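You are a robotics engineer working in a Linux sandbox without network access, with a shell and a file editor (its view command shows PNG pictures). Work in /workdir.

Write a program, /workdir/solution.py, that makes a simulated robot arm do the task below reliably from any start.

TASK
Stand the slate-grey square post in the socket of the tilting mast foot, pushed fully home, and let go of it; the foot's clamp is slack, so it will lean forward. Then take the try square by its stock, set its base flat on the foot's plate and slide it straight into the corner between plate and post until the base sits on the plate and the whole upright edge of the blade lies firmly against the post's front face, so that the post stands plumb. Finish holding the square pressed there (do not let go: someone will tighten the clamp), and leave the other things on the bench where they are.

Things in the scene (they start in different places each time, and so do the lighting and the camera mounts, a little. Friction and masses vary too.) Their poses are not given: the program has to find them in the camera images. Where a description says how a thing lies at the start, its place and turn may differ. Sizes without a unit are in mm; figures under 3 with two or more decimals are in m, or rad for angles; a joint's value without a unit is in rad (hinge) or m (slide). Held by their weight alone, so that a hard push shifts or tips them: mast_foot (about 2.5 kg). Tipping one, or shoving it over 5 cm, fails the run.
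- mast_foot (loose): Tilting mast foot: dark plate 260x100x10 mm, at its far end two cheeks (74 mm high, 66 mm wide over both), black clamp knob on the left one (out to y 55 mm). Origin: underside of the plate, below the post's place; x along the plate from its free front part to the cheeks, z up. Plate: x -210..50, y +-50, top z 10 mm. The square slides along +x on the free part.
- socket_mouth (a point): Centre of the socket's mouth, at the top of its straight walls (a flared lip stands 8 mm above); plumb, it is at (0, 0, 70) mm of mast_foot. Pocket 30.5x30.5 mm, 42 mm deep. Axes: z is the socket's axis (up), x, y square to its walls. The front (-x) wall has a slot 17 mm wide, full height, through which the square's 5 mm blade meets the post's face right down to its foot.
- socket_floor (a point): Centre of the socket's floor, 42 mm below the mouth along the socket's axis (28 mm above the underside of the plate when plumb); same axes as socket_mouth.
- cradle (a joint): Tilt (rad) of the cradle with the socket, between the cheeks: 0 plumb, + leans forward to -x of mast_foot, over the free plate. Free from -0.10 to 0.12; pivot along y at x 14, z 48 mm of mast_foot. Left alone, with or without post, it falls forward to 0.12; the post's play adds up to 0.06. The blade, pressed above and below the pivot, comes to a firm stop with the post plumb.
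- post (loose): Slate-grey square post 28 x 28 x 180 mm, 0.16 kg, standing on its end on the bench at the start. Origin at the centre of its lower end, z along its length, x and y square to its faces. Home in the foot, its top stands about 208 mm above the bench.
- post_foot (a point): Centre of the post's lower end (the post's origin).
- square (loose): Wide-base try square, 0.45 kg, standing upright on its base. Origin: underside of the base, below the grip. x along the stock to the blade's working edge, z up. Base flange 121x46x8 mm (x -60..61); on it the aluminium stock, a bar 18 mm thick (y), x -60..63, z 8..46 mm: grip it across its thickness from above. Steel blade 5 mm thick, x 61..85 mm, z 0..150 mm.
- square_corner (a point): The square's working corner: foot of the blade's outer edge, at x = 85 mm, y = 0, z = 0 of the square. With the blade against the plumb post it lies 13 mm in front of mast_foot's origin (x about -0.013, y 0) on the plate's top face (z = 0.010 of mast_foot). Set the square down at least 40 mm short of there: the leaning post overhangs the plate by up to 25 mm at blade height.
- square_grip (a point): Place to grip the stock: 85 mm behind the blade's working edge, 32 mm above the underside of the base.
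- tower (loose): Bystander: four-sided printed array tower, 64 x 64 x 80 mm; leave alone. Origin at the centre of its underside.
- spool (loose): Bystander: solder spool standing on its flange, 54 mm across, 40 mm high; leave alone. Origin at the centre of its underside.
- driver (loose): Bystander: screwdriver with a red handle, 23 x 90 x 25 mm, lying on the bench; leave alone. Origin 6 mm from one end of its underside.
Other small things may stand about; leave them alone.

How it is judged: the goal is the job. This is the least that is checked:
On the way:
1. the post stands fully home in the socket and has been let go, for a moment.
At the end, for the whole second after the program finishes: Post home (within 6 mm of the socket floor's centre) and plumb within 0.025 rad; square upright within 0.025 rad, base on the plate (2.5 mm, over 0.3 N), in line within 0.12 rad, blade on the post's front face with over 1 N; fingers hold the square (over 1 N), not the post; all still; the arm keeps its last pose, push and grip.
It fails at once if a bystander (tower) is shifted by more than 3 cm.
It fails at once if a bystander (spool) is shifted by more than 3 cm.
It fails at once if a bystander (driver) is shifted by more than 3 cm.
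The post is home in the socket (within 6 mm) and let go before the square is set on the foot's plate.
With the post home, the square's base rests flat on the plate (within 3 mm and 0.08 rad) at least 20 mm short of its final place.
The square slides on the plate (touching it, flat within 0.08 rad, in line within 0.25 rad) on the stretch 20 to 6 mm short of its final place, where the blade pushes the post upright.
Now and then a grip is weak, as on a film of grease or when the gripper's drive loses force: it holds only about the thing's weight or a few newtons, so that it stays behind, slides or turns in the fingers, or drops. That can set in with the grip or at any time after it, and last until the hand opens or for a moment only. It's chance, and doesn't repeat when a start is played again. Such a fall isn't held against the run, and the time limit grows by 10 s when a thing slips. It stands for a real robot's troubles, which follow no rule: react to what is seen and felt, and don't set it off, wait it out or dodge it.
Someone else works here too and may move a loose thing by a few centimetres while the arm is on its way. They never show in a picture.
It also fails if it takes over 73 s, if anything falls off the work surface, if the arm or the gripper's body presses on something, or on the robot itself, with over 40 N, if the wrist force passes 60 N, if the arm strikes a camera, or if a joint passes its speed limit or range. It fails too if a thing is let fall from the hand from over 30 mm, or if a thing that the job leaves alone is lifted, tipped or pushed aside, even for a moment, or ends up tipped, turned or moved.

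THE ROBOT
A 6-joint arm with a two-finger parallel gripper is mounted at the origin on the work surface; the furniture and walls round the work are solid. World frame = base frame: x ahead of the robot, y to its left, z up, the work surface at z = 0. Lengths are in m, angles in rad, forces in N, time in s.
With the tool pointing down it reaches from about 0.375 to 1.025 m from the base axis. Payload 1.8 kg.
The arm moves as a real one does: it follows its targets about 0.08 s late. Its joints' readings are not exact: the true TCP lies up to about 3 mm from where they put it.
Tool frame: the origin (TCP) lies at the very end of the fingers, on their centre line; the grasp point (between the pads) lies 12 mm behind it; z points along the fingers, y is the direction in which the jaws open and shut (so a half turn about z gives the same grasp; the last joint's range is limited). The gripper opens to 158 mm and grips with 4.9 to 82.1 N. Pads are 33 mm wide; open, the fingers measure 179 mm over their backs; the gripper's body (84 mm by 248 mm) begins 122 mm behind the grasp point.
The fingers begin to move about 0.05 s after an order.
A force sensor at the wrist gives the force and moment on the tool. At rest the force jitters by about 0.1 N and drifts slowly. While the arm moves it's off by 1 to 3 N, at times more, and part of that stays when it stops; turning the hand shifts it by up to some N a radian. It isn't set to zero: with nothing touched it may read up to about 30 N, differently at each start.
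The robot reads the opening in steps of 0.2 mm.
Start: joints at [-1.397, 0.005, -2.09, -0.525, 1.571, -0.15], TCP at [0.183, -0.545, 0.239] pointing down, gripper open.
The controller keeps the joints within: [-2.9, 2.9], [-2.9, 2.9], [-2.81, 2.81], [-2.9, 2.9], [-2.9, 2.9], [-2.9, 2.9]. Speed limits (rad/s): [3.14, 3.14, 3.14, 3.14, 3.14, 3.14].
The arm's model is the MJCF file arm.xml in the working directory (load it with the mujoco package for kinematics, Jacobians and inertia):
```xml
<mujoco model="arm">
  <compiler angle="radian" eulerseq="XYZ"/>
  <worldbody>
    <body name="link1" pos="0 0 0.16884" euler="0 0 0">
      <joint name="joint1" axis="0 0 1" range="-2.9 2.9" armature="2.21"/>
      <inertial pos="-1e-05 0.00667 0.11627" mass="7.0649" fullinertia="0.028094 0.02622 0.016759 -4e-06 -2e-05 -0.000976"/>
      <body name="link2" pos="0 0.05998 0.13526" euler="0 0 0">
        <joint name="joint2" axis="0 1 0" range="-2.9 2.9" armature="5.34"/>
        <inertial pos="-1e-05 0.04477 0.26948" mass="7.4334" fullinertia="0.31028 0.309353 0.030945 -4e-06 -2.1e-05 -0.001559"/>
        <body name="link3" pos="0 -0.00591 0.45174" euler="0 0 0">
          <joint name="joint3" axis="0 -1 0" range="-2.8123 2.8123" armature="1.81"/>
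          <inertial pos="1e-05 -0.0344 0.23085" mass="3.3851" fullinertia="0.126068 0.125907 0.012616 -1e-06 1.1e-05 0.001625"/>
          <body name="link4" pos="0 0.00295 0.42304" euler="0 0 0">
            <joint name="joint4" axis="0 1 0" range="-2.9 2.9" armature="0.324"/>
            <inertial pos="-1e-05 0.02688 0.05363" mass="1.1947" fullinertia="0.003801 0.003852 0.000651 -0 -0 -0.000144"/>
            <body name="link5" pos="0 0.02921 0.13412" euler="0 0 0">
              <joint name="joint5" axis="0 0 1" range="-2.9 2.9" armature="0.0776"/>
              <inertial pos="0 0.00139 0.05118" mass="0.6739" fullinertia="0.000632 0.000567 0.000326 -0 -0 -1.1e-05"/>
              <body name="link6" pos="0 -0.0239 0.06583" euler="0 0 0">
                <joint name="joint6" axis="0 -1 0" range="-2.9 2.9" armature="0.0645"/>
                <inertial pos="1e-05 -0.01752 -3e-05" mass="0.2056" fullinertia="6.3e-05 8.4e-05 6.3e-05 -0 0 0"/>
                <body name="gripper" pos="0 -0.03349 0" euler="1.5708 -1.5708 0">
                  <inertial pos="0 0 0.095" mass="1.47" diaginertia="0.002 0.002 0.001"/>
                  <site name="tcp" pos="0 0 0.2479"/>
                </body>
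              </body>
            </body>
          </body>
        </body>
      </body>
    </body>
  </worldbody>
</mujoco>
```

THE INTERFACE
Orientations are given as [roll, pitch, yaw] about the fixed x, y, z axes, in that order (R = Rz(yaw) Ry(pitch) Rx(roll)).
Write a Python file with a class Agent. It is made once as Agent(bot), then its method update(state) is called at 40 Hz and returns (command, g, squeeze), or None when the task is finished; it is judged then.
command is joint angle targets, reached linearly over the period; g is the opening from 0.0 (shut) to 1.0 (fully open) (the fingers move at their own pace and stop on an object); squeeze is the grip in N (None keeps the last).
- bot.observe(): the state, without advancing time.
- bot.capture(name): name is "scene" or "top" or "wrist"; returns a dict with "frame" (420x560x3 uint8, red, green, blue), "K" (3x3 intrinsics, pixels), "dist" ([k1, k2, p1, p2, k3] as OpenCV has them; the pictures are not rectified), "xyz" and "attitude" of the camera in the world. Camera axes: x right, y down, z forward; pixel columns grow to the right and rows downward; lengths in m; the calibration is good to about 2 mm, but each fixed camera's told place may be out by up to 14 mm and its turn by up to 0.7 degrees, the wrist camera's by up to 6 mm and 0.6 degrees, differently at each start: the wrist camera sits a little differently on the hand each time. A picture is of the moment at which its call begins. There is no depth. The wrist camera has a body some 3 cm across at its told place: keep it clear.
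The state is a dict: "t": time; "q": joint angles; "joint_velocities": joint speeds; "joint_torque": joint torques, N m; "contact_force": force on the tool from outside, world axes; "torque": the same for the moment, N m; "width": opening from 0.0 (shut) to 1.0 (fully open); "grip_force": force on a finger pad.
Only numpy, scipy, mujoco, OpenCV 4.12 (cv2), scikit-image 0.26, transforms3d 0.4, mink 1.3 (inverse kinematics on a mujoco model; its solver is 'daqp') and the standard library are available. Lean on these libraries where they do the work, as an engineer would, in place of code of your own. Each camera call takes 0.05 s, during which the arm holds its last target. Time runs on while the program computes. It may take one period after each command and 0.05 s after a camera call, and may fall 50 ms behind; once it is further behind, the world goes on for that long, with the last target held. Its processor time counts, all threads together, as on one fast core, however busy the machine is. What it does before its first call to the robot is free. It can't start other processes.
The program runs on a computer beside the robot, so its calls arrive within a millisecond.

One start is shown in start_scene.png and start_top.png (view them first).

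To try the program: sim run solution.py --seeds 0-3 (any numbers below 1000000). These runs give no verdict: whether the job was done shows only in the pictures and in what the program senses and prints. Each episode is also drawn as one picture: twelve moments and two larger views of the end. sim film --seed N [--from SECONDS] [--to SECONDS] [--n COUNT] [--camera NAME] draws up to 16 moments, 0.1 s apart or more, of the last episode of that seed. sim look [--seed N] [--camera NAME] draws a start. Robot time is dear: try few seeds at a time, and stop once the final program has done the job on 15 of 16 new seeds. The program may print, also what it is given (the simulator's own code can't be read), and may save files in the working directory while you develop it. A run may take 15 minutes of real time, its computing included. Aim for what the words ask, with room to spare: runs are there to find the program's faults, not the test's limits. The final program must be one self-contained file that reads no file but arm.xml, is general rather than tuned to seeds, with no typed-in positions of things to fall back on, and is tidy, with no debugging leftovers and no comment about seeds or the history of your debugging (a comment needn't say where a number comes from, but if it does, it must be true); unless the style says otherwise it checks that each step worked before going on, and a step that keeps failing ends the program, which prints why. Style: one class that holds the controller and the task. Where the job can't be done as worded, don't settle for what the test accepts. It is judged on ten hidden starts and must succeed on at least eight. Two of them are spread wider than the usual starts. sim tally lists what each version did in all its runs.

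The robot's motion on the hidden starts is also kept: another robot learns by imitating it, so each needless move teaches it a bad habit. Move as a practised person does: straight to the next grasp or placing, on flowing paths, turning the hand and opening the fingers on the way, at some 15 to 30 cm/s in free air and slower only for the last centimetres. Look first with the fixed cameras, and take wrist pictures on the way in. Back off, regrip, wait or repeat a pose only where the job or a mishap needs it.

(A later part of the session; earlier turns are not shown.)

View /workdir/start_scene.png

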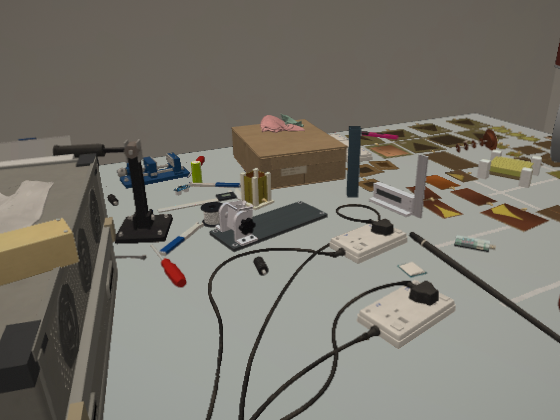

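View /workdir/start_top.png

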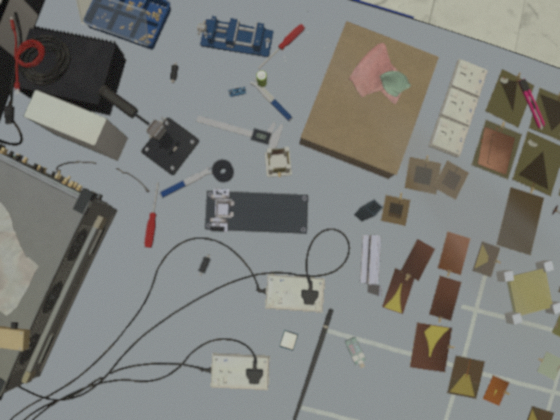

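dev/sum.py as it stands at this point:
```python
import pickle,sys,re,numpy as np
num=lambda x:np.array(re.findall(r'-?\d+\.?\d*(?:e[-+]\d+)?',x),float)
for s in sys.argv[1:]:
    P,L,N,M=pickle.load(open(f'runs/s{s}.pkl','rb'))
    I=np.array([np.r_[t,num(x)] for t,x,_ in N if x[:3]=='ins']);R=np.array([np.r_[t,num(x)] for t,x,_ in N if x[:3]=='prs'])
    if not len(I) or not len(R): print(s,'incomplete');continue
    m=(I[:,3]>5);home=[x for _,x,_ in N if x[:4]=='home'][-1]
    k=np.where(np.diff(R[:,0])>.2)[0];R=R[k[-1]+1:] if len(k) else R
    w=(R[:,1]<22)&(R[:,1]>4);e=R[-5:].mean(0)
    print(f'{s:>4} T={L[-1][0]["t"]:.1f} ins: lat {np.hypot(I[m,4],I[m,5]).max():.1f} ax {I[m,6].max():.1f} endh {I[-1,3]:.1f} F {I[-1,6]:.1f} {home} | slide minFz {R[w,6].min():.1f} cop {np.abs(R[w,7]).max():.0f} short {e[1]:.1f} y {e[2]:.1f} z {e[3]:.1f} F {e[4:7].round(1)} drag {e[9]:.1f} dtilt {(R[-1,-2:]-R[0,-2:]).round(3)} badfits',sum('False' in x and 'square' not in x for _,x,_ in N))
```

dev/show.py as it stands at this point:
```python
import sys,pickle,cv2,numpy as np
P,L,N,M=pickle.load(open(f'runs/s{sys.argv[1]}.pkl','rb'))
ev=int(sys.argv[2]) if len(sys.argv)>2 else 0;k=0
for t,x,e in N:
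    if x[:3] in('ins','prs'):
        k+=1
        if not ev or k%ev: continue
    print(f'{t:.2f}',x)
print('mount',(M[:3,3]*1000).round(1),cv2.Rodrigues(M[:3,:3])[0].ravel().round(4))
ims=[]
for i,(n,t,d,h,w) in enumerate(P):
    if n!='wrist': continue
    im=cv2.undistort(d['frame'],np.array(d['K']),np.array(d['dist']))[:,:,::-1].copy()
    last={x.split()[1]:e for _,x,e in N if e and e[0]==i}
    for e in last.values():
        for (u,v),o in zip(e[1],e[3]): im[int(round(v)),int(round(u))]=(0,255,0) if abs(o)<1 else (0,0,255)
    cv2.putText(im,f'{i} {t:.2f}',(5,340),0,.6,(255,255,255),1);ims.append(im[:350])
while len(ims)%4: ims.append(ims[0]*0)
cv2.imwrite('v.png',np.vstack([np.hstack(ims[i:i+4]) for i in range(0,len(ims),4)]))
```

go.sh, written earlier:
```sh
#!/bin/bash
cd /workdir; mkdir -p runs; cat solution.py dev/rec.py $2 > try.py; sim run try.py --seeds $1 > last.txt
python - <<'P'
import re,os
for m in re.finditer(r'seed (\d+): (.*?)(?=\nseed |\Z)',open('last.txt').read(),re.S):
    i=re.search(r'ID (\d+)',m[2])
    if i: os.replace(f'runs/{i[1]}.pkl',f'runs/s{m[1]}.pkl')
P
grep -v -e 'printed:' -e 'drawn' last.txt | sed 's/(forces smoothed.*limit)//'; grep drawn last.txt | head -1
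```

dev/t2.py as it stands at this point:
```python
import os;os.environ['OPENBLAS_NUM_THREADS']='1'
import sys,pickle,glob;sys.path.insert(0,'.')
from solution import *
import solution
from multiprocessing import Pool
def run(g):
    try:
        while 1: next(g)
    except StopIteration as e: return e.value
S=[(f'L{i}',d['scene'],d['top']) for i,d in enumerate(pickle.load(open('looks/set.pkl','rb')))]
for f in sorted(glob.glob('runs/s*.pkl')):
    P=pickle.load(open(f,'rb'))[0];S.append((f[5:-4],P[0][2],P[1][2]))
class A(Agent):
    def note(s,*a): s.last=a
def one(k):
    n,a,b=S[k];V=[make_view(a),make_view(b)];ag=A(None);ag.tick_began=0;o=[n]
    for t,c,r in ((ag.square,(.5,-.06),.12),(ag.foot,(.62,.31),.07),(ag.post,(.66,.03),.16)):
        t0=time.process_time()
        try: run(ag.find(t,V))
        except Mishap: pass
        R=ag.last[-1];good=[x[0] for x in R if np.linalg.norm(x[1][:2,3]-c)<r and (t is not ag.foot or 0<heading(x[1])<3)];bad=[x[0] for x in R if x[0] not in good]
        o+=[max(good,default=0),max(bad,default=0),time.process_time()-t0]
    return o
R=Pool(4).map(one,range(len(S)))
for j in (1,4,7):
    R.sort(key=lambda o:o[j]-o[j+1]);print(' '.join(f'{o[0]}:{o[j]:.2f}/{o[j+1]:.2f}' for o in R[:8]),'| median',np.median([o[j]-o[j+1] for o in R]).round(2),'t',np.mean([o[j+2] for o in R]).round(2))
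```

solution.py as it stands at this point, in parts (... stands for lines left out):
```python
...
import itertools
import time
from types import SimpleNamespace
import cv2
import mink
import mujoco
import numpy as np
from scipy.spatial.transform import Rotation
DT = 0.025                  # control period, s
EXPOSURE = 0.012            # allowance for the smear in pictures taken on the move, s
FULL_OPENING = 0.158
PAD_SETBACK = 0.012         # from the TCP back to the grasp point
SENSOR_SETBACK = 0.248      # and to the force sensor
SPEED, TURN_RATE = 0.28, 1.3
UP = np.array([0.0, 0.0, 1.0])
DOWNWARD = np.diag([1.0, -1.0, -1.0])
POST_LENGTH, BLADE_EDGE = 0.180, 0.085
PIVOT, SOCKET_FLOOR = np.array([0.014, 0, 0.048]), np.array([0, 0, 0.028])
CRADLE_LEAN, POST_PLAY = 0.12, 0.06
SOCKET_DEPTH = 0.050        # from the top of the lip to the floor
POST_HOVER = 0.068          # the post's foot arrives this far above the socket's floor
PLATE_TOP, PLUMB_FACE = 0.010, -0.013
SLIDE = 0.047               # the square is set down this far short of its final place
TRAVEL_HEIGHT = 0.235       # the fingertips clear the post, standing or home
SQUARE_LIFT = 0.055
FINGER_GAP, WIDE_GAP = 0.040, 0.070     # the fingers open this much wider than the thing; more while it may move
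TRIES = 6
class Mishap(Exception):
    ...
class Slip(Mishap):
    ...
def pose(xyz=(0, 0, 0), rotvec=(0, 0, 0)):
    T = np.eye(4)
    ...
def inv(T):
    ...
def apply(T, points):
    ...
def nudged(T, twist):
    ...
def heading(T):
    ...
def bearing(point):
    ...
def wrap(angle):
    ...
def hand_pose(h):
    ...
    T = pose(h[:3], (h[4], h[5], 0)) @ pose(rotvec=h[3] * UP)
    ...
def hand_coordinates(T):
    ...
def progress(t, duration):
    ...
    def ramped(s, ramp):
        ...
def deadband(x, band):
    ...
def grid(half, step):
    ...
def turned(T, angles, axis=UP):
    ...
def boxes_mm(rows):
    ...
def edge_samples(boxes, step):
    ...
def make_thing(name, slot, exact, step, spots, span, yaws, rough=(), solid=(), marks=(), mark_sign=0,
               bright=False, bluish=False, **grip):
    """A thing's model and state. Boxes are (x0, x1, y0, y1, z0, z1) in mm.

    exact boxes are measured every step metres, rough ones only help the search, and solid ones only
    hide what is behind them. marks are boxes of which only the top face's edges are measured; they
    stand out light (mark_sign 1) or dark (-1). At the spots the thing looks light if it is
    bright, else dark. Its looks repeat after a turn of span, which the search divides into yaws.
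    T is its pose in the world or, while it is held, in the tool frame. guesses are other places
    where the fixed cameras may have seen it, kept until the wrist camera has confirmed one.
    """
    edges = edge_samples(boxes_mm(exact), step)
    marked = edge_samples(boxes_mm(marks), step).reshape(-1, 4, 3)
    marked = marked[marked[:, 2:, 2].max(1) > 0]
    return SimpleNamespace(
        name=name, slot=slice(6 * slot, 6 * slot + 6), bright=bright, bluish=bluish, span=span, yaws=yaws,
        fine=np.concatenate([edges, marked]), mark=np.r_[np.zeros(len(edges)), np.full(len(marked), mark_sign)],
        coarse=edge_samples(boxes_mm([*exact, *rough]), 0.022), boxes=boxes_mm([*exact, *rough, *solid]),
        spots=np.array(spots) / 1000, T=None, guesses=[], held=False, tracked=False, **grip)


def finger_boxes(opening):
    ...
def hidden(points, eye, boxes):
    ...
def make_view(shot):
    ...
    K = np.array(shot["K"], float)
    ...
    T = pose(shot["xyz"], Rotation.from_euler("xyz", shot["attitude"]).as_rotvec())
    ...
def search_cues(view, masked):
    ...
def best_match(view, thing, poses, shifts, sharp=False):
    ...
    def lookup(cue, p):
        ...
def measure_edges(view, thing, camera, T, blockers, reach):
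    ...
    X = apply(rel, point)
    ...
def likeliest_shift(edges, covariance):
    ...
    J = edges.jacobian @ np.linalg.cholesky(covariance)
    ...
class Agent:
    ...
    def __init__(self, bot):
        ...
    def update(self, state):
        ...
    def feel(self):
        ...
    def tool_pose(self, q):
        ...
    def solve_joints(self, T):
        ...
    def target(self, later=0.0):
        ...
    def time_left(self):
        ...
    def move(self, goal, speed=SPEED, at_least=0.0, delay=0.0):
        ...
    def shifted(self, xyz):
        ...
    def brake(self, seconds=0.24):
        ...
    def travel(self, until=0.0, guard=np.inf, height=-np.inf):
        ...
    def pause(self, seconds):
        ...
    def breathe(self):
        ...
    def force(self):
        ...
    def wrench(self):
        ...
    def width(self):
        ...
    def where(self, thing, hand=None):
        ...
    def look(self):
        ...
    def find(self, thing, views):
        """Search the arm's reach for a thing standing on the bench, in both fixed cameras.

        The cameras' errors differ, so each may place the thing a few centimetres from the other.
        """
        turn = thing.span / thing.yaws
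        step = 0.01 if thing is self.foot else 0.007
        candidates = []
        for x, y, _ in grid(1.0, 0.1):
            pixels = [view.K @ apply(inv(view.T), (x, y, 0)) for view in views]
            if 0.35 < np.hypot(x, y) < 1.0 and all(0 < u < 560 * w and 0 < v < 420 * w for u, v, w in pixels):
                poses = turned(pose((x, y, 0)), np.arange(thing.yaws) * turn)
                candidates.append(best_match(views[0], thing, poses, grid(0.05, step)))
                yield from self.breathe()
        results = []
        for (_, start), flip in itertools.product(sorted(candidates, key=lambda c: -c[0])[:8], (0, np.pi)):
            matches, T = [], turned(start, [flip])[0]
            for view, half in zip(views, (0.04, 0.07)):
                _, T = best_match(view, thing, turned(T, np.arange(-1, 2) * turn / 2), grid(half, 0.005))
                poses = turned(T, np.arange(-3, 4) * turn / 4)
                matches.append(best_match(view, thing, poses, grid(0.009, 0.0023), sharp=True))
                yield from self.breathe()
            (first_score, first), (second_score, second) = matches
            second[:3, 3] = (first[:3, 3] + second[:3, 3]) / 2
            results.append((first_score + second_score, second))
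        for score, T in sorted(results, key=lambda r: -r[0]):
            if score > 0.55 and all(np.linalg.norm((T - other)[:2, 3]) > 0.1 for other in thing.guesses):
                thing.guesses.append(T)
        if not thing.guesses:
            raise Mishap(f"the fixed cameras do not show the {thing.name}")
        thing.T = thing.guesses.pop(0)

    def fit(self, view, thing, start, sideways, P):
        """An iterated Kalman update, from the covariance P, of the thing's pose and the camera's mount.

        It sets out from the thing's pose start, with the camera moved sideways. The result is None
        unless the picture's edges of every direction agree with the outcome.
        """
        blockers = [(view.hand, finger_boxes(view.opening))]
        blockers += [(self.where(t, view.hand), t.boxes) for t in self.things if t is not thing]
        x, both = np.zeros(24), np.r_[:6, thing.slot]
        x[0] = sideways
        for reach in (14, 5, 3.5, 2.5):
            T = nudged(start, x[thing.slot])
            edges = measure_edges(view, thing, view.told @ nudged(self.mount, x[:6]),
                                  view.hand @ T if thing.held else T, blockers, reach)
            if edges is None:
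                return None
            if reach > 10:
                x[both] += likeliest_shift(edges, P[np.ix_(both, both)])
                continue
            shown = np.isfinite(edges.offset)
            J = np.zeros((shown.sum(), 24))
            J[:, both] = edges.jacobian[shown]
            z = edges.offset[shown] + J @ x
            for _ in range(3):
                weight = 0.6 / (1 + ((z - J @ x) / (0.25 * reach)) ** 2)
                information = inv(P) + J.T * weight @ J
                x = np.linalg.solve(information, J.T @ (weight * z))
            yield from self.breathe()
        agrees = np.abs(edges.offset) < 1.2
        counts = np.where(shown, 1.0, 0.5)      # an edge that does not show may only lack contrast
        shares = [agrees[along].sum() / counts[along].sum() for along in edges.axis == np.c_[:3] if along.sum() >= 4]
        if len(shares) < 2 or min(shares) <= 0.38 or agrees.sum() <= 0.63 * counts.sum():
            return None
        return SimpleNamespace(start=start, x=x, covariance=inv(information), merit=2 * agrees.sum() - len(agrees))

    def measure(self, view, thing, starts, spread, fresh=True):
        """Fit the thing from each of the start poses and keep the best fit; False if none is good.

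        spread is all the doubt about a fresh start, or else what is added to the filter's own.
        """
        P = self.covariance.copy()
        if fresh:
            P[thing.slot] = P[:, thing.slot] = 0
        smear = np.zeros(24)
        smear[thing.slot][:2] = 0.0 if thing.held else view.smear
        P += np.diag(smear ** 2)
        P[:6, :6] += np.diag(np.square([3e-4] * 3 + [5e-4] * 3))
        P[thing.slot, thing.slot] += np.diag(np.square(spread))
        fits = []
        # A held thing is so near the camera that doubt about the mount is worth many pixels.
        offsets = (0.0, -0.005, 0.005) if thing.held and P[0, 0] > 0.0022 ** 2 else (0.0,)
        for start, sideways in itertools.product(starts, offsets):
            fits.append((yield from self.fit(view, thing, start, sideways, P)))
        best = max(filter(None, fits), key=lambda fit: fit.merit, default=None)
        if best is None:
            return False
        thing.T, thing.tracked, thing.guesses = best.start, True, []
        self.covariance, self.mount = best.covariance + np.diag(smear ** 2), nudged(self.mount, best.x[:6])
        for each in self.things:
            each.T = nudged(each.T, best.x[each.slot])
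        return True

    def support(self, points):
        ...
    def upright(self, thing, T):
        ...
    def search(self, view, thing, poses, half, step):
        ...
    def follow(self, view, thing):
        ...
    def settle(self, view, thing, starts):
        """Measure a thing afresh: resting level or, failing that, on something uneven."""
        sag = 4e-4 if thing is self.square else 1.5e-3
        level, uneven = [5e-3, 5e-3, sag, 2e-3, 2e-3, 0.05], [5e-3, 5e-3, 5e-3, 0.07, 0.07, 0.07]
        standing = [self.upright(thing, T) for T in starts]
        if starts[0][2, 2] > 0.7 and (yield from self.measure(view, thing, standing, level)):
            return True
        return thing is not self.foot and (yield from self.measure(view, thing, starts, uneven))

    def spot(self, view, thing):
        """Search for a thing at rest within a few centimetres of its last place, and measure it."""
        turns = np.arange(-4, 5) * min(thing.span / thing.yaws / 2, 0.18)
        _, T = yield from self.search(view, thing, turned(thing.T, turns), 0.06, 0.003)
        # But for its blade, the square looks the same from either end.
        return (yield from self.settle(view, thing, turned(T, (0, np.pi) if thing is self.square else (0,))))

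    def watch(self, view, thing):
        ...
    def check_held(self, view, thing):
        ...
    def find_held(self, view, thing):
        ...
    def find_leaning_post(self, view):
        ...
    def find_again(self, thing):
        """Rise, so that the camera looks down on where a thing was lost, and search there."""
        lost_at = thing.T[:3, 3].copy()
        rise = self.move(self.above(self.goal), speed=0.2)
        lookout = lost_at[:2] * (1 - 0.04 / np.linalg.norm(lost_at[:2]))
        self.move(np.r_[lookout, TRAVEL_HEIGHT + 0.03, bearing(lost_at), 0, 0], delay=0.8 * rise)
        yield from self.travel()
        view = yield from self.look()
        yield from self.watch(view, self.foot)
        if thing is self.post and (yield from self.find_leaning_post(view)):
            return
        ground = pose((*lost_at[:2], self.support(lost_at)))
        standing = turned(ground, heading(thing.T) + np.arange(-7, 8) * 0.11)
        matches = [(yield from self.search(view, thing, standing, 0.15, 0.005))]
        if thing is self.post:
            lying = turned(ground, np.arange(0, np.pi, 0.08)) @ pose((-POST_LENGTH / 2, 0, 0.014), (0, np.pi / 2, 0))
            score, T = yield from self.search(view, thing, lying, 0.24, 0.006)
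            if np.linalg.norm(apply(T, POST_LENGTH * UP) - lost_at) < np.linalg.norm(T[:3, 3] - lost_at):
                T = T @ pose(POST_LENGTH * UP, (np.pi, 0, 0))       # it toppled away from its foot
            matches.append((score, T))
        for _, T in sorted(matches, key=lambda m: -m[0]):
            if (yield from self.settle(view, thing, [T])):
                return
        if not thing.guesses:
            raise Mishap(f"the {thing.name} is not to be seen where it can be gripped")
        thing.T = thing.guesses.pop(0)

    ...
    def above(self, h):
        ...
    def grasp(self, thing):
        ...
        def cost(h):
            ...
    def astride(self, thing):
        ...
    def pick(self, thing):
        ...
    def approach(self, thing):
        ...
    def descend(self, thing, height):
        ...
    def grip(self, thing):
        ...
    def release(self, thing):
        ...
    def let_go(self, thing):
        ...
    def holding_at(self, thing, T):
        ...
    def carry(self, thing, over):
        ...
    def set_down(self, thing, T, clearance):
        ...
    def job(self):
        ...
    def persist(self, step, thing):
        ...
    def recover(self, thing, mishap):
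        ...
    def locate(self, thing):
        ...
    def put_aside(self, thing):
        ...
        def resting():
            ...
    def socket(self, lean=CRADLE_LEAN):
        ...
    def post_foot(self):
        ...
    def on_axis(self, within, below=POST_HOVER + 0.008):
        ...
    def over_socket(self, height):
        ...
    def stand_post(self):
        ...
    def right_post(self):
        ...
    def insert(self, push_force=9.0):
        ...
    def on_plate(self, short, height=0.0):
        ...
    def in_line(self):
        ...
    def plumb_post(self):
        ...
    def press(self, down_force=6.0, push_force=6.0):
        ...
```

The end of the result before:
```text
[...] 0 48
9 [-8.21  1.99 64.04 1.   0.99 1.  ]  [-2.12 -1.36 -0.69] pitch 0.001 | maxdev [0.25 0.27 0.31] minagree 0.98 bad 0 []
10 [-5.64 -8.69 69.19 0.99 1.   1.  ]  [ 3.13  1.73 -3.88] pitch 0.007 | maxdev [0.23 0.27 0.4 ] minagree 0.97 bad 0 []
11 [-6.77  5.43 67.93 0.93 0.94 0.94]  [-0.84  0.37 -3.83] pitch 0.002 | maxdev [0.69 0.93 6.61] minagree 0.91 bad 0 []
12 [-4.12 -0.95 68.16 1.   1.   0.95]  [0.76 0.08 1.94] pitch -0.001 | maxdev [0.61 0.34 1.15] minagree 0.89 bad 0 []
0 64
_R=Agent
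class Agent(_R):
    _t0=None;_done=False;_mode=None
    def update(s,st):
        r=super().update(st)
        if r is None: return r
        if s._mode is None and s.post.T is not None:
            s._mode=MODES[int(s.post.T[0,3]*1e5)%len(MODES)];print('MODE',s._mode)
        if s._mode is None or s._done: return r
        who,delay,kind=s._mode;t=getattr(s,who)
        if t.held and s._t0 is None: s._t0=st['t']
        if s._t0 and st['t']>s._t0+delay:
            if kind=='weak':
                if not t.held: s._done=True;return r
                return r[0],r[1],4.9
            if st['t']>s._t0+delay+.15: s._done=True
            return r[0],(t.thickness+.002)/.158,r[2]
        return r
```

```bash
cd /workdir && cat > dev/inj2.py <<'P'
_R=Agent
class Agent(_R):
    _n=0
    def insert(s,*a):
        if not s._n:
            s._n=1;s.post.T=pose((-0.0035,0.001,0))@s.post.T;s.move(s.over_socket(POST_HOVER));yield from s.travel()
        yield from super().insert(*a)
P
cat > dev/inj3.py <<'P'
_R=Agent
class Agent(_R):
    _n=0
    def check_held(s,v,t):
        if not s._n: s._n=1;raise Slip('injected')
        yield from super().check_held(v,t)
    def find_held(s,v,t):
        yield from super().find_held(v,t)
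        if s._n==1: s._n=2;t.T=t.T@pose((0,0,-0.05))
P
dev/go.sh 105; dev/go.sh 106 dev/inj2.py; dev/go.sh 107 dev/inj3.py; python dev/sum.py 105 106 107; python dev/show.py 105 | cut -c1-110 | grep fit; sim tally | tail -4
```

```text
seed 105: ran (20.6 s)
  peaks : {'wrist_N': 9.65, 'joint_speed': 0.54}; upsets: ['post was moved 29 mm at 3.8 s']
    Done: the square is held against the post, ready for the clamp.
    ID 1799216400480360665 t 19.3
1 run
seed 105 drawn, picture: /workdir/pics/film_54_105.png
seed 106: ran (36.8 s)
  peaks : {'wrist_N': 11.54, 'joint_speed': 0.51}
    5.5 s: the grip on the post has gone weak
    21.5 s: the square does not sit in the fingers as it did
    23.6 s: the square has shifted in the fingers
    Done: the square is held against the post, ready for the clamp.
    ID 1799216424238153707 t 35.5
1 run
seed 106 drawn, picture: /workdir/pics/film_55_106.png
seed 107: ran (26.45 s)
  peaks : {'wrist_N': 10.44, 'joint_speed': 0.53}
    5.7 s: injected
    Done: the square is held against the post, ready for the clamp.
    ID 1799216464580957206 t 25.15
1 run
seed 107 drawn, picture: /workdir/pics/film_56_107.png
 105 T=19.3 ins: lat 1.1 ax 1.0 endh -0.5 F 9.5 home [-0.962  0.91  -2.333] | slide minFz 6.9 cop 19 short -0.2 y 0.7 z 11.3 F [-7.4  2.4  9.7] drag 2.0 dtilt [-0.003  0.   ] badfits 10
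 106 T=35.5 ins: lat 9.3 ax 11.3 endh -0.2 F 7.9 home [-0.009 -0.319 -2.016] | slide minFz 6.5 cop 64 short 0.2 y 0.3 z 11.5 F [-7.   1.6  5.2] drag 1.7 dtilt [0.001 0.005] badfits 13
 107 T=25.1 ins: lat 1.2 ax 1.1 endh -0.1 F 9.6 home [-0.599  0.998 -0.984] | slide minFz 7.0 cop 44 short 0.3 y 0.3 z 11.2 F [-7.   2.6  6.6] drag 1.8 dtilt [-0.002  0.003] badfits 10
3.25 fit post False 0.916 143 [0.591 0.842 1.   ] [ 0.688  1.171 -0.499] [-0.     0.    -0.017] [ 0.194  0.14 
3.77 fit post False 0.935 162 [0.9   0.746 1.   ] [-2.169 -0.525 -0.273] [-0.    -0.     0.033] [-0.068  0.301
4.20 fit post False 0.529 162 [0.235 0.512 0.603] [1.103 3.696 0.124] [ 0. -0. -0.] [ 0.051 -0.097  0.287]
4.22 fit post False 0.966 162 [1.    0.881 0.98 ] [0.575 0.76  0.029] [-0.     0.001  0.011] [ 0.266 -0.227 -0
5.83 fit post True 1.000 59 [1. 1. 1.] [0.653 1.99  0.734] [ 0.022 -0.004  0.002] [-5.194  0.514  1.234]
5.83 fit post True 1.000 59 [1. 1. 1.] [0.657 1.992 0.74 ] [ 0.022 -0.004  0.003] [-5.191  0.513  1.242]
5.85 fit post True 0.734 95 [0.32  0.933 0.777] [ 0.791 -1.292  0.69 ] [-0.012 -0.005  0.003] [-2.29   0.613  
6.72 fit post True 1.000 60 [1. 1. 1.] [0.06  0.046 0.095] [ 0.001 -0.     0.001] [0.053 0.035 0.117]
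6.78 fit foot False 1.000 81 [1. 1.] [0.258 0.46  0.336] [0.    0.    0.002] [ 0.01  -0.07   0.334]
7.12 fit post True 1.000 60 [1. 1. 1.] [0.023 0.009 0.069] [0.    0.    0.001] [0.013 0.013 0.035]
7.12 fit foot False 0.994 90 [0.991 1.   ] [-0.539 -0.596  0.231] [-0.  0.  0.] [ 0.046 -0.044  0.219]
10.32 fit post False 0.943 114 [0.955 0.909 0.95 ] [-0.944  0.578 -2.278] [ 0.005 -0.006  0.002] [-0.057 -0.23
11.80 fit square False 0.962 298 [0.963 0.909 0.975] [ 0.023 -0.02   0.003] [0.    0.    0.005] [ 0.055 -0.011
11.82 fit square False 0.811 306 [0.923 0.774 0.475] [-1.669  0.136 -0.003] [-0.    -0.    -0.001] [ 0.083 -0.
13.00 fit square False 0.941 242 [0.987 0.761 0.929] [ 0.017 -1.318  0.009] [-0.    -0.    -0.002] [-0.016 -0.
13.28 fit square False 0.962 212 [0.98  0.857 1.   ] [ 0.031 -0.141  0.066] [ 0.     0.    -0.001] [-0.018 -0.
14.40 fit square True 0.940 109 [0.976 0.839 1.   ] [-0.004 -0.018  0.032] [-0.     0.     0.003] [ 0.519 -0.2
14.40 fit foot False 1.000 36 [1. 1.] [ 1.814 -0.553 -0.095] [ 0.    -0.    -0.001] [ 0.127 -0.263 -0.213]
15.25 fit square True 0.953 109 [0.976 0.885 1.   ] [ 0.062 -0.007  0.031] [-0.     0.     0.001] [ 0.031 -0.0
15.25 fit foot False 0.981 27 [0.971 1.   ] [-0.259 -0.023  0.017] [-0.    -0.    -0.002] [-0.01   0.055  0.03
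15.65 fit square True 0.911 109 [0.984 0.754 0.923] [ 0.14  -0.005  0.031] [-0. -0.  0.] [ 0.012 -0.057  0.495
15.65 fit foot False 1.000 46 [1. 1.] [-1.222  0.322 -0.302] [-0.    -0.     0.001] [-0.014  0.083 -0.202]
version 17, try.py: 1 runs, on seeds 105; peak wrist force 10 N, highest fall 0 mm, largest shift of a thing to be left alone 0 mm
version 18, try.py: 1 runs, on seeds 106; peak wrist force 12 N, highest fall 0 mm, largest shift of a thing to be left alone 0 mm
version 19, try.py: 1 runs, on seeds 107; peak wrist force 10 N, highest fall 0 mm, largest shift of a thing to be left alone 0 mm
The program as it stands hasn't run.
```

```bash
cd /workdir && python dev/show.py 106 8 | awk '$1>10' | cut -c1-170
```

View /workdir/v.png

```text
10.38 fit post True 1.000 87 [1. 1. 1.] [-0.006  0.005 -0.079] [ 0.    -0.     0.001] [-0.002 -0.001 -0.06 ]
10.40 fit foot False 0.972 71 [0.951 1.   ] [ 0.288  0.059 -0.234] [0.    0.    0.006] [ 0.003  0.031 -0.219]
10.78 fit post True 0.989 87 [0.958 1.    1.   ] [ 0.014 -0.005  0.051] [-0.  0.  0.] [-0.004  0.004  0.021]
10.78 fit foot False 1.000 90 [1. 1.] [-0.048  0.026  0.163] [-0.     0.     0.001] [ 0.026 -0.034  0.147]
11.18 ins [-0.666  0.229 65.237] [0.021 0.452 0.607] [-0.211  0.028  0.03 ] [ 0.351  1.112 -4.17 ]
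11.38 ins [ 1.319 -2.96  58.031] [0.074 0.102 0.351] [-0.223 -0.026  0.023] [-2.61  -0.106 -6.383]
11.57 ins [ 0.054 -0.285 48.185] [-0.286 -0.086 -0.814] [-0.278  0.064  0.034] [-0.273  0.263 -2.68 ]
11.78 ins [ 1.696  1.659 42.438] [-6.265 -0.445  4.626] [-0.191  2.035  0.269] [ 0.84  -1.328 -2.407]
11.97 ins [ 1.77   0.072 41.519] [-4.788 -1.032  6.923] [-0.345  1.52   0.179] [-1.201 -1.191 -2.622]
12.18 ins [ 1.797 -0.075 41.363] [-6.813 -1.874 11.135] [-0.499  2.122  0.256] [-2.234 -1.351 -1.005]
12.38 ins [ 1.706  0.188 41.435] [-3.332 -0.419  6.198] [-0.155  1.053  0.15 ] [-2.798 -1.413  0.139]
12.57 ins [ 1.593  0.443 41.355] [-1.659 -0.11   7.839] [0.002 0.347 0.068] [-2.645 -1.049 -2.219]
12.78 ins [ 0.56   2.083 37.513] [-0.327  0.34   1.871] [-0.224  0.009  0.031] [-0.927  0.144 -6.729]
12.97 ins [-0.537  3.283 25.013] [-0.537  0.109  0.285] [-0.277  0.003  0.02 ] [ 0.114  0.812 -5.668]
13.18 ins [-0.507  3.296 12.669] [ 0.202 -0.055  0.035] [-0.275 -0.146 -0.012] [ 0.082  0.642 -4.665]
13.38 ins [-0.74   3.314  4.698] [ 0.151  0.117 -0.733] [-0.327 -0.269 -0.02 ] [ 0.043  0.357 -0.653]
13.57 ins [-0.227  3.242  2.875] [-0.27  -0.382 -0.097] [-0.267 -0.074  0.013] [-0.023 -0.008 -1.277]
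13.78 ins [-0.311  3.246  0.418] [-0.261 -0.194  0.122] [-0.285 -0.076  0.004] [-0.015  0.063 -1.207]
13.97 ins [ 0.477  1.735 -0.209] [-1.832 -0.982  5.557] [-0.405  0.367  0.048] [-1.312 -0.33  -2.16 ]
15.15 fit post False 0.895 115 [0.864 0.837 0.924] [-0.067 -0.219 -1.984] [ 0.006 -0.006 -0.   ] [-0.002  0.123 -0.017]
15.15 home [-0.009 -0.319 -2.016]
16.68 fit square False 0.969 311 [0.964 0.894 1.   ] [ 0.115 -0.298  0.044] [0.    0.    0.008] [ 0.027 -0.094  0.375]
16.68 fit square False 0.855 308 [0.939 0.857 0.605] [-2.077  0.332  0.027] [-0.    -0.     0.006] [ 0.032 -0.249  0.194]
17.88 fit square False 0.934 242 [0.966 0.831 0.92 ] [-0.712 -0.569  0.049] [ 0.    -0.    -0.001] [ 0.008 -0.028  0.426]
18.15 fit square False 0.909 216 [0.933 0.886 0.792] [-0.105 -0.157  0.034] [ 0.     0.    -0.001] [ 0.004 -0.097  0.291]
18.73 grip 0.018 59.992
19.30 fit square True 0.928 109 [0.918 0.915 1.   ] [0.098 0.008 0.009] [0.    0.    0.001] [ 0.022 -0.265  0.245]
19.30 fit foot False 1.000 28 [1. 1.] [ 1.943 -1.456  0.027] [0. 0. 0.] [ 0.08  -0.205 -0.01 ]
20.15 fit square True 0.905 109 [0.893 0.885 1.   ] [-0.019  0.006  0.006] [0. 0. 0.] [ 0.002 -0.1    0.139]
20.18 fit foot False 0.982 28 [0.973 1.   ] [-0.421 -0.071 -0.015] [-0.    -0.    -0.003] [-0.019  0.085  0.006]
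20.55 fit square True 0.877 109 [0.976 0.679 0.833] [ 0.568 -0.006  0.002] [ 0.  0. -0.] [ 0.149 -0.268  0.005]
20.55 fit foot False 1.000 44 [1. 1.] [-0.293 -0.511 -0.201] [-0.    -0.    -0.003] [-0.01   0.015 -0.146]
21.30 prs 44.804 [-1.002 16.444] [-0.271  0.608  1.015] [ 105.207 -119.65 ] 0.000 [-2.145  1.112 -2.429] [-0.     0.001]
21.62 fit square True 0.836 109 [0.959 0.556 0.833] [-0.407  0.099 -1.174] [-0.     0.023  0.003] [-0.025  0.037 -0.018]
21.62 fit square True 0.744 44 [0.72  1.    0.571] [8.922 0.065 4.466] [-0.003  0.005 -0.006] [-0.083 -0.696  0.019]
21.65 fit square True 0.945 87 [0.96  0.909 0.889] [ 2.039 -0.127  4.22 ] [ 0.002  0.083 -0.007] [ 0.033 -0.228  0.07 ]
21.65 fit square True 0.827 118 [0.885 0.623 1.   ] [-0.569 -0.034  0.582] [ 0.    -0.002 -0.001] [0.015 0.045 0.025]
21.68 fit square True 0.840 116 [0.887 0.867 0.421] [-7.229  0.304  1.306] [-0.002 -0.075  0.014] [-0.028  0.652  0.199]
21.68 fit square True 0.830 116 [0.887 0.833 0.421] [-5.344  0.286 -1.421] [-0.003 -0.112  0.014] [-0.029  0.563  0.099]
22.43 fit square False 0.798 183 [0.822 0.955 0.1  ] [0.356 0.547 0.196] [-0.    -0.     0.006] [-0.062 -0.048  1.081]
22.45 fit square False 0.925 199 [0.975 0.932 0.111] [-0.409  0.316  3.485] [-0.004  0.018  0.007] [0.001 0.023 0.13 ]
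22.50 fit square False 0.809 183 [0.836 0.955 0.1  ] [ 0.475 -0.428  0.192] [-0.     0.     0.006] [-0.053 -0.065  1.058]
22.52 fit square False 0.691 272 [0.747 0.638 0.564] [-1.768  0.428  0.103] [ 0.    -0.002  0.007] [-0.002 -0.661  0.618]
23.10 grip 0.018 59.977
23.62 fit square True 0.649 166 [0.87  0.571 0.262] [ 0.785 -0.002  0.06 ] [0.    0.    0.002] [-0.251  0.43   1.757]
23.75 fit square True 0.605 172 [0.85  0.143 0.333] [-1.726 -0.012  4.766] [-0.002  0.055 -0.   ] [-0.024 -0.338  0.305]
23.77 fit square True 0.608 169 [0.781 0.737 0.235] [-3.403  0.082 -1.39 ] [-0.005 -0.025 -0.009] [ 0.231 -0.606 -0.115]
23.77 fit square True 0.632 175 [0.827 0.778 0.233] [0.413 0.032 1.357] [-0.004 -0.003 -0.005] [0.101 0.055 0.114]
23.77 fit square True 0.718 174 [0.841 0.    0.643] [-6.986 -0.065  1.824] [-0.008  0.055  0.003] [-0.132 -1.167 -0.068]
23.80 fit square True 0.464 155 [0.721 0.429 0.029] [ 2.318 -0.073 -0.741] [-0.002 -0.016  0.003] [-0.17   0.4    0.064]
23.80 fit square True 0.527 185 [0.696 0.75  0.214] [4.098 0.023 7.123] [ 0.    -0.02  -0.002] [0.052 0.146 0.735]
28.12 fit square False 0.792 261 [0.937 0.69  0.351] [ 1.359 -0.886  0.094] [-0.     0.    -0.002] [-0.026 -0.161  1.636]
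28.15 fit square False 0.789 253 [0.944 0.759 0.253] [ 1.593 -0.904  2.767] [-0.004 -0.023 -0.001] [-0.093  0.171  0.357]
28.20 fit square False 0.790 261 [0.937 0.69  0.347] [1.264 0.009 0.095] [-0.     0.    -0.001] [ 0.069 -0.172  1.639]
28.20 fit square False 0.955 209 [0.993 0.825 0.872] [-1.623  0.005  0.083] [ 0.001  0.    -0.002] [ 0.074 -0.129  1.485]
28.73 grip 0.018 59.994
29.25 fit square True 0.873 114 [0.993 0.577 0.833] [-0.167 -0.006  0.024] [-0.    -0.     0.001] [0.158 0.08  0.745]
29.25 fit square True 0.873 114 [0.993 0.577 0.833] [-0.166 -0.006  0.024] [-0.    -0.     0.001] [0.156 0.077 0.748]
29.27 fit square True 0.873 114 [0.993 0.577 0.833] [-0.167 -0.006  0.024] [-0.    -0.     0.001] [0.157 0.081 0.743]
29.27 fit foot False 1.000 47 [1. 1.] [-0.699 -1.244 -0.893] [ 0.     0.    -0.003] [-0.164 -0.117 -1.416]
31.62 fit square True 0.885 114 [0.963 0.63  1.   ] [-0.084  0.01   0.05 ] [-0.     0.     0.001] [-0.124 -0.132  0.574]
31.62 fit foot False 0.991 54 [0.987 1.   ] [ 0.323  0.28  -0.269] [-0.    -0.    -0.001] [-0.042 -0.075 -0.264]
32.02 fit square True 0.867 114 [0.963 0.627 0.833] [-0.011  0.001  0.037] [-0. -0.  0.] [-0.012 -0.093  0.391]
32.02 fit foot False 1.000 44 [1. 1.] [ 0.188 -0.043 -0.174] [-0. -0. -0.] [-0.007  0.015 -0.123]
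32.73 prs 46.952 [ 0.445 15.288] [-0.06  -0.101 -0.027] [11.624 42.701] 0.000 [-0.054 -0.403 -0.911] [ 0.    -0.001]
32.92 prs 46.673 [-0.667 13.786] [-0.133 -0.11   0.022] [18.41  34.108] 0.000 [-0.319  0.655 -1.751] [ 0.    -0.001]
33.12 prs 46.654 [-1.613 12.416] [-0.102  0.834  6.951] [-37.842  35.915] 0.031 [-0.214  1.524 -1.637] [ 0.002 -0.001]
33.33 prs 46.686 [-1.852 11.977] [-3.294  0.46  10.953] [-10.423  30.051] 1.578 [ 4.737  1.672 -1.305] [ 0.006 -0.001]
33.52 prs 39.332 [-1.484 11.975] [-2.187 -1.015  8.972] [-30.415   5.959] 2.289 [ 5.576  1.393 -0.757] [ 0.008 -0.   ]
33.73 prs 29.377 [-0.803 12.037] [-1.719 -0.821  9.722] [-43.639  -5.363] 1.692 [ 4.54   0.85  -0.333] [0.008 0.001]
33.92 prs 19.959 [ 0.082 12.063] [-2.143  0.257  9.332] [-25.972 -32.219] 1.719 [3.534 0.059 0.165] [0.006 0.002]
34.12 prs 11.589 [ 0.645 12.061] [-1.783 -0.066  8.421] [-44.574 -23.626] 1.719 [ 2.993 -0.533  0.549] [0.003 0.002]
34.33 prs 5.481 [ 1.097 11.98 ] [-1.609 -0.085  7.017] [-38.643 -21.416] 1.719 [ 0.879 -0.99   0.746] [0.002 0.004]
34.52 prs 3.127 [ 1.131 11.874] [-1.781 -0.008  5.968] [ -8.282 -11.577] 1.719 [ 0.426 -1.046  0.753] [0.001 0.004]
34.73 prs 1.531 [ 0.996 11.844] [-1.655 -0.063  4.062] [ 16.417 -11.751] 1.719 [ 0.609 -0.931  0.756] [0.001 0.004]
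34.92 prs 0.806 [ 0.694 11.7  ] [-3.015  0.081  3.755] [ 62.488 -11.588] 1.719 [ 1.313 -0.674  0.75 ] [0.001 0.004]
35.12 prs 0.145 [ 0.539 11.58 ] [-5.355  1.03   4.459] [101.903   0.315] 1.719 [ 1.73  -0.507  0.739] [0.001 0.004]
35.33 prs 0.184 [ 0.356 11.502] [-6.74   1.874  4.893] [115.239 -14.401] 1.719 [ 2.116 -0.342  0.698] [0.001 0.004]
mount [-1.2 -2.4  4.1] [-0.0032  0.0049 -0.0005]
```

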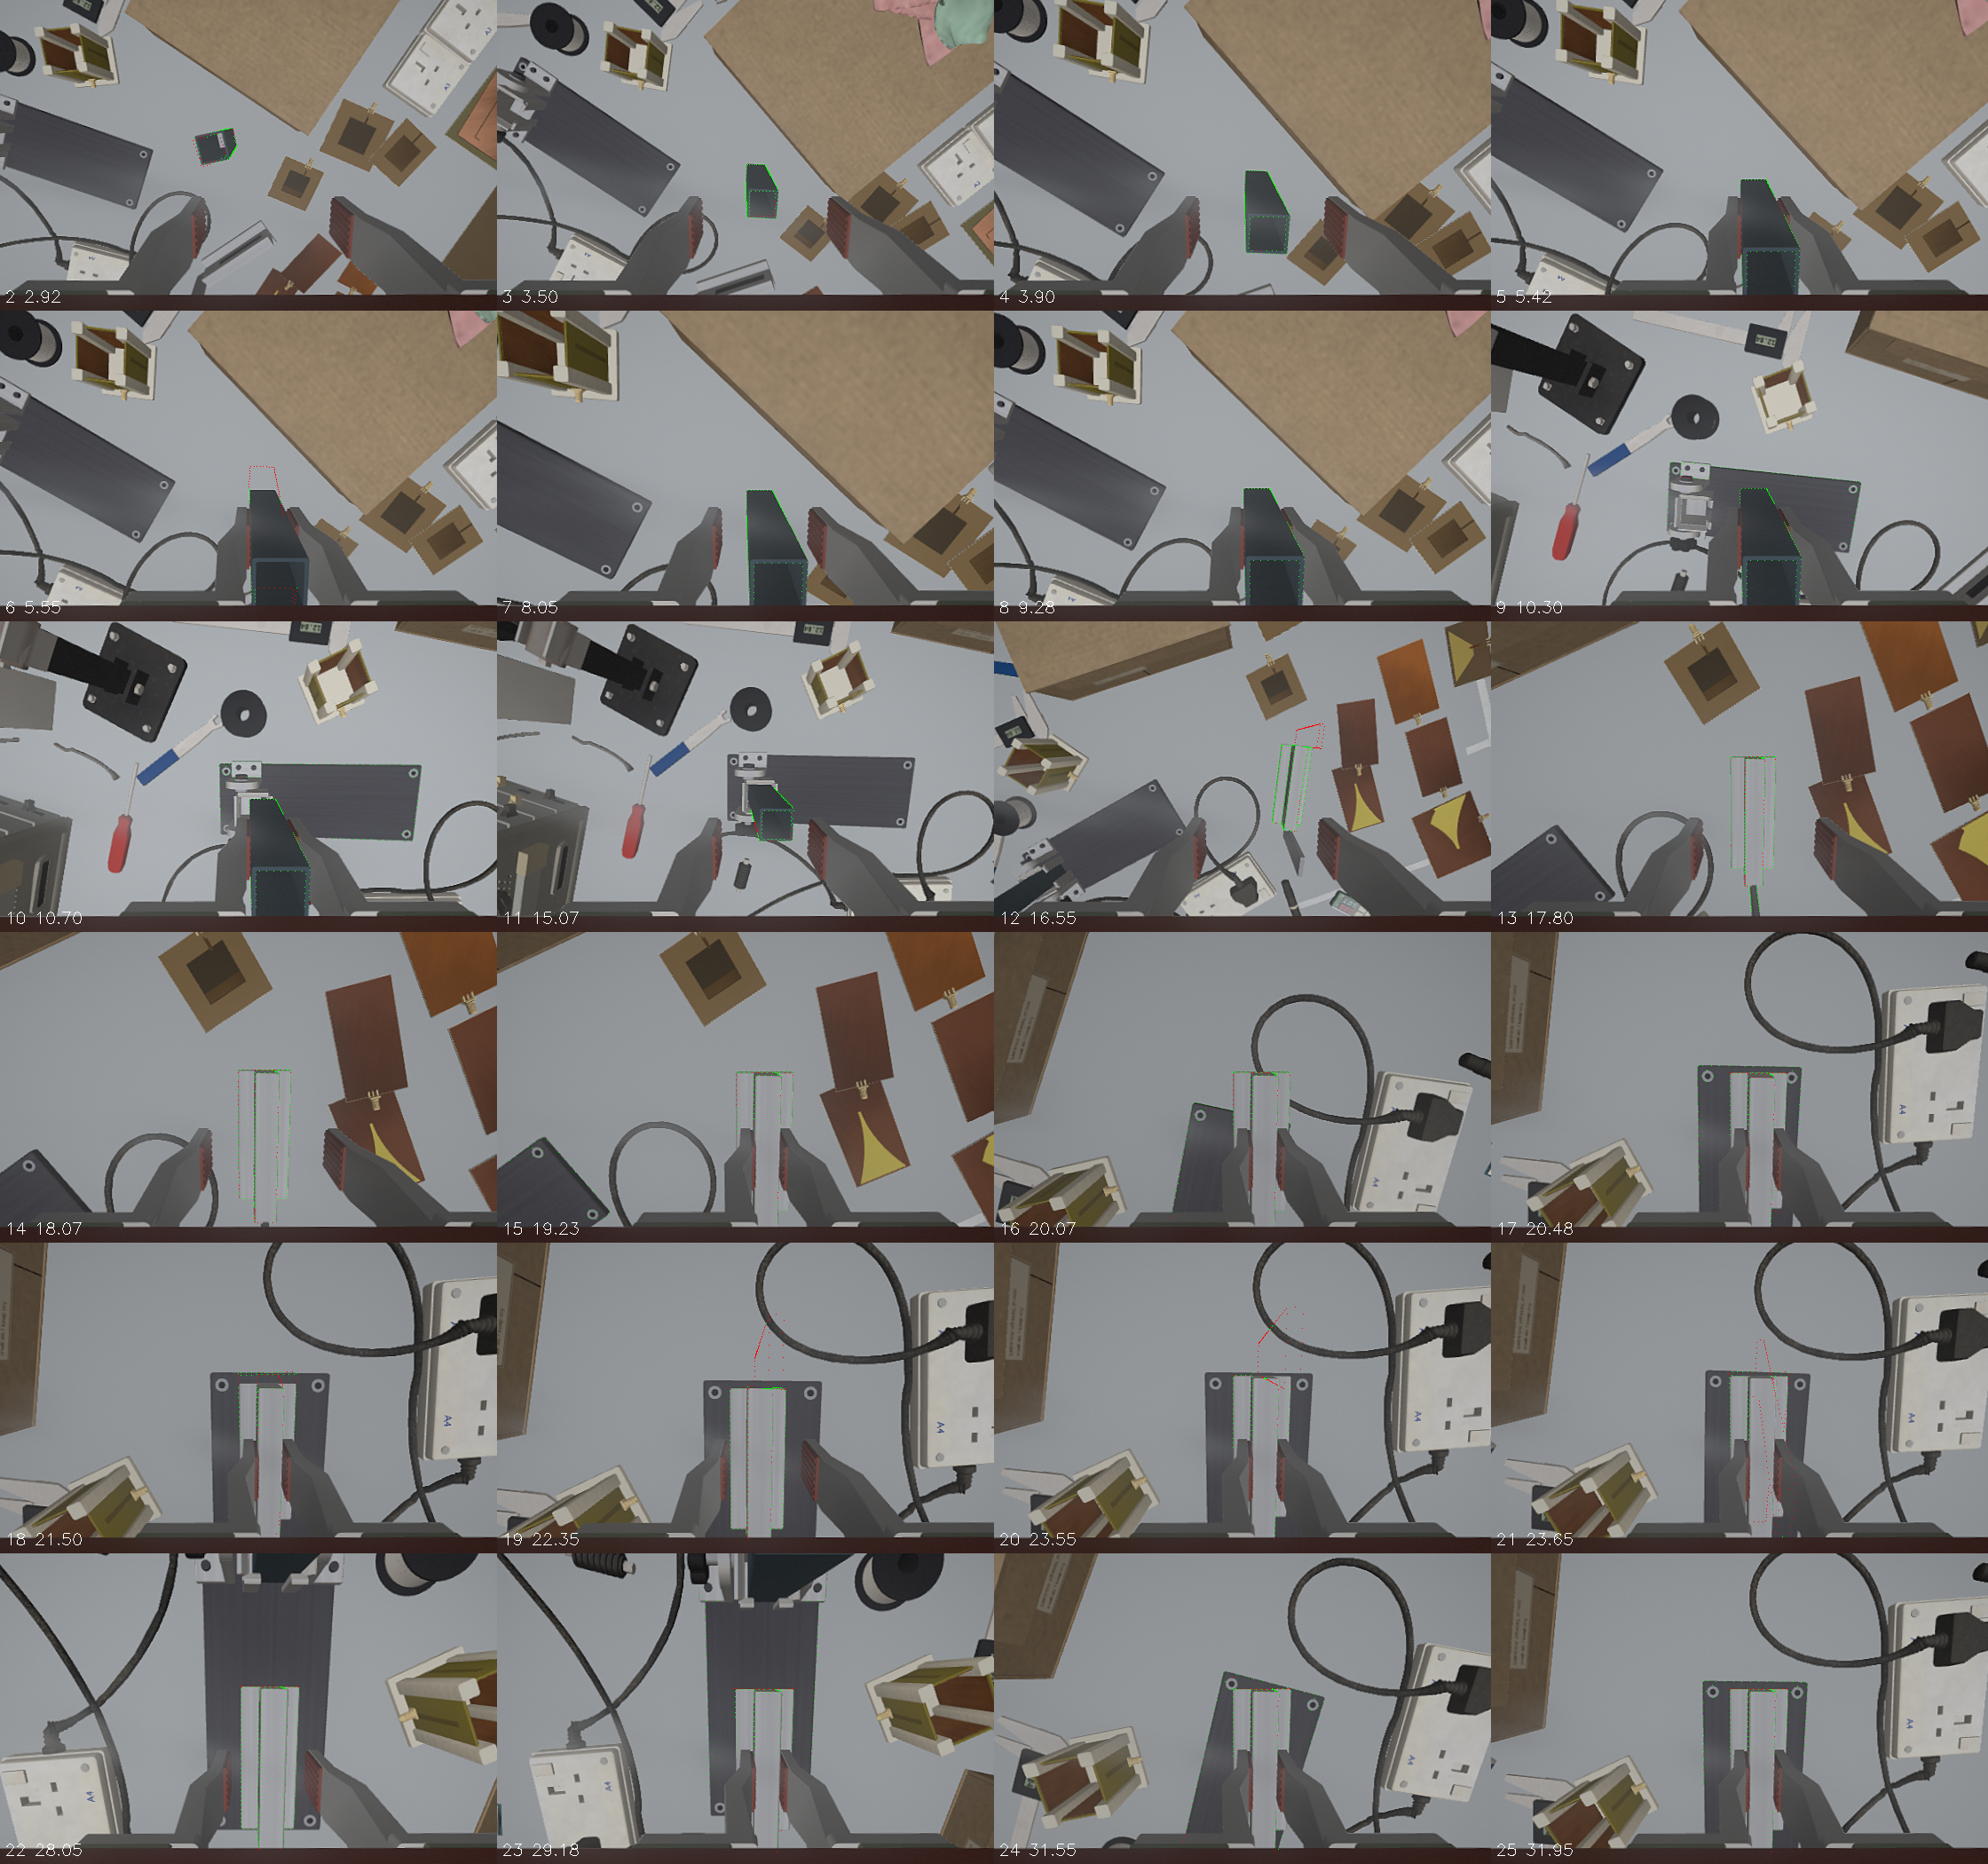

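```bash
cd /workdir && export OMP_NUM_THREADS=1 OPENBLAS_NUM_THREADS=1; cat > /tmp/e.py <<'P'
exec(open('dev/ed.py').read())
rep('''        shares = [agrees[along].sum() / counts[along].sum() for along in edges.axis == np.c_[:3] if along.sum() >= 4]
''','''        shares = [agrees[along].sum() / counts[along].sum() for along in edges.axis == np.c_[:3]
                  if along.sum() >= max(4, 0.07 * len(along))]
''')
rep('T=None, guesses=[], held=False','T=None, guesses=[], confirmed=False, held=False')
rep('''    where the fixed cameras may have seen it, kept until the wrist camera has confirmed one.
''','''    where the fixed cameras may have seen it; they count until the wrist camera has confirmed one.
''')
rep('thing.T, thing.tracked, thing.guesses = best.start, True, []','thing.T, thing.tracked, thing.confirmed = best.start, True, True')
rep('''        if not thing.guesses:
            raise Mishap(f"the {thing.name} is not to be seen''','''        if thing.confirmed or not thing.guesses:
            raise Mishap(f"the {thing.name} is not to be seen''')
rep('''        # But for its blade, the square looks the same from either end.
        return (yield from self.settle(view, thing, turned(T, (0, np.pi) if thing is self.square else (0,))))
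''','''        # But for its blade, the square looks the same from either end, which may fool the fixed cameras.
        ends = (0, np.pi) if thing is self.square and not thing.confirmed else (0,)
        return (yield from self.settle(view, thing, turned(T, ends)))
''')
rep('''        sag = 4e-4 if thing is self.square else 1.5e-3
        level, uneven = [5e-3, 5e-3, sag, 2e-3, 2e-3, 0.05], [5e-3, 5e-3, 5e-3, 0.07, 0.07, 0.07]
        standing = [self.upright(thing, T) for T in starts]
''','''        standing = [self.upright(thing, T) for T in starts]
        sag = 4e-4 if thing is self.square and standing[0][2, 3] < PLATE_TOP / 2 else 1.5e-3
        level, uneven = [5e-3, 5e-3, sag, 2e-3, 2e-3, 0.05], [5e-3, 5e-3, 5e-3, 0.07, 0.07, 0.07]
''')
save()
P
python /tmp/e.py; awk 'length>120{print FILENAME":"FNR": "length}' solution.py
python dev/held.py 8 3 11 15 27 105 | tail -1
python - <<'P'
# margin between the two ends of the square at the first wrist look, from the recorded runs
import pickle,re,glob
for f in sorted(glob.glob('runs/s*.pkl')):
    N=pickle.load(open(f,'rb'))[2];x=[x for _,x,_ in N if x.startswith('fit square')][:2]
    print(f[5:-4],[' '.join(y.split()[2:5]) for y in x])
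P
sed -i 's/(-0.0035,0.001,0)/(-0.005,0.001,0)/' dev/inj2.py
cat >> dev/inj2.py <<'P'
    _m=0
    def press(s,*a):
        if not s._m:
            s._m=1;s.move(s.shifted(-0.004*UP));yield from s.travel();raise Slip('injected')
        yield from super().press(*a)
P
dev/go.sh 106 dev/inj2.py; python dev/sum.py 106;  python dev/show.py 106 | grep square | cut -c1-140
```

```text
2 40
s0 ['True True 280', 'True False 272']
s1 ['True 247 [0.968', 'True 127 [0.905']
s10 ['True 290 [0.948', 'True 134 [0.891']
s104 ['False 0.980 307', 'False 0.835 306']
s105 ['False 0.962 298', 'False 0.811 306']
s106 ['False 0.969 311', 'False 0.855 308']
s107 ['False 0.932 325', 'False 0.784 295']
s11 ['True 77 [0.485', 'False -32 [0.561']
s12 ['True 282 [0.96', 'True 159 [0.934']
s13 ['True 261 [0.925', 'False 100 [0.874']
s14 ['True 273 [0.969', 'False 122 [0.922']
s15 ['True 181 [0.821', 'True 70 [0.833']
s16 ['True 256 [0.96', 'False 93 [0.935']
s17 ['True 270 [0.979', 'False 132 [0.965']
s18 ['True 269 [0.922', 'True 78 [0.817']
s2 ['True 276 [0.959', 'True 170 [0.984']
s20 ['True 275 [0.957', 'True 101 [0.923']
s21 ['True 249 [0.93', 'True 118 [0.915']
s22 ['True 275 [0.969', 'True 144 [0.965']
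s23 ['True 278 [0.985', 'False 77 [0.921']
s24 ['True 249 [0.94', 'True 138 [0.945']
s25 ['True 278 [0.982', 'True 138 [0.963']
s26 ['True 153 [0.754', 'False 51 [0.799']
s27 ['True 252 [0.967', 'False 85 [0.935']
s3 ['True 292 [0.99', 'False 134 [0.929']
s4 ['True 282 [0.938', 'True 128 [0.862']
s5 ['True 264 [0.945', 'False 120 [0.909']
s6 ['True 279 [0.97', 'False 124 [0.929']
s7 ['True 262 [0.92', 'True 130 [0.837']
s8 ['True 269 [0.955', 'False 124 [0.904']
s9 ['True 271 [0.93', 'False 128 [0.898']
seed 106: ran (36.55 s)
  peaks : {'wrist_N': 13.04, 'joint_speed': 0.51}
    9.4 s: the post sticks on its way into the socket
    11.7 s: the post sticks on its way into the socket
    21.1 s: injected
    30.6 s: the square does not come to a firm stop
    Done: the square is held against the post, ready for the clamp.
    ID 1799216545056020399 t 35.25
1 run
seed 106 drawn, picture: /workdir/pics/film_57_106.png
 106 T=35.2 ins: lat 9.7 ax 14.4 endh -0.3 F 7.8 home [-0.028 -1.518 -1.265] | slide minFz 8.0 cop 24 short -0.2 y 0.7 z 11.7 F [-7.2  2.5  8.3] drag 1.7 dtilt [-0.003 -0.001] badfits 11
1.25 find square 0.894
16.35 fit square False 0.971 311 [0.967 0.894 1.   ] [ 0.625 -0.296  0.034] [-0.    -0.     0.009] [-0.002 -0.074  0.294]
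16.35 fit square False 0.857 308 [0.945 0.605] [-2.707  0.394  0.033] [-0.    -0.     0.007] [ 0.047 -0.291  0.241]
17.55 fit square False 0.902 241 [0.932 0.816 0.878] [-0.703 -0.511  0.036] [ 0.    -0.    -0.002] [0.018 0.053 0.322]
17.82 fit square False 0.940 214 [0.97  0.912 0.792] [-0.094 -0.161  0.04 ] [0. 0. 0.] [ 0.003 -0.092  0.351]
18.95 fit square True 0.938 109 [0.934 0.915 1.   ] [-0.022  0.013  0.009] [0.    0.    0.001] [-0.043 -0.164  0.276]
19.80 fit square True 0.905 109 [0.876 0.918 1.   ] [-0.049  0.006  0.005] [0. 0. 0.] [ 0.011 -0.111  0.133]
20.20 fit square True 0.880 109 [0.967 0.704 0.833] [ 0.063 -0.005  0.018] [-0.  0.  0.] [ 0.037 -0.139  0.331]
21.52 fit square False 0.878 209 [0.955 0.557 0.81 ] [-5.874  0.654  2.115] [ 0.    -0.    -0.005] [0.049 0.388 0.77 ]
22.43 fit square True 0.792 112 [0.918 0.645 0.571] [ 0.199 -0.004  0.017] [-0.    -0.     0.001] [ 0.038 -0.142  0.438]
31.05 fit square False 0.907 210 [0.973 0.725 0.722] [ 5.013 -0.019  1.219] [-0.     0.    -0.004] [-0.025 -0.61   0.542]
32.23 fit square True 0.916 113 [0.977 0.814 0.833] [0.093 0.014 0.016] [0.    0.    0.001] [-0.116 -0.196  0.469]
```

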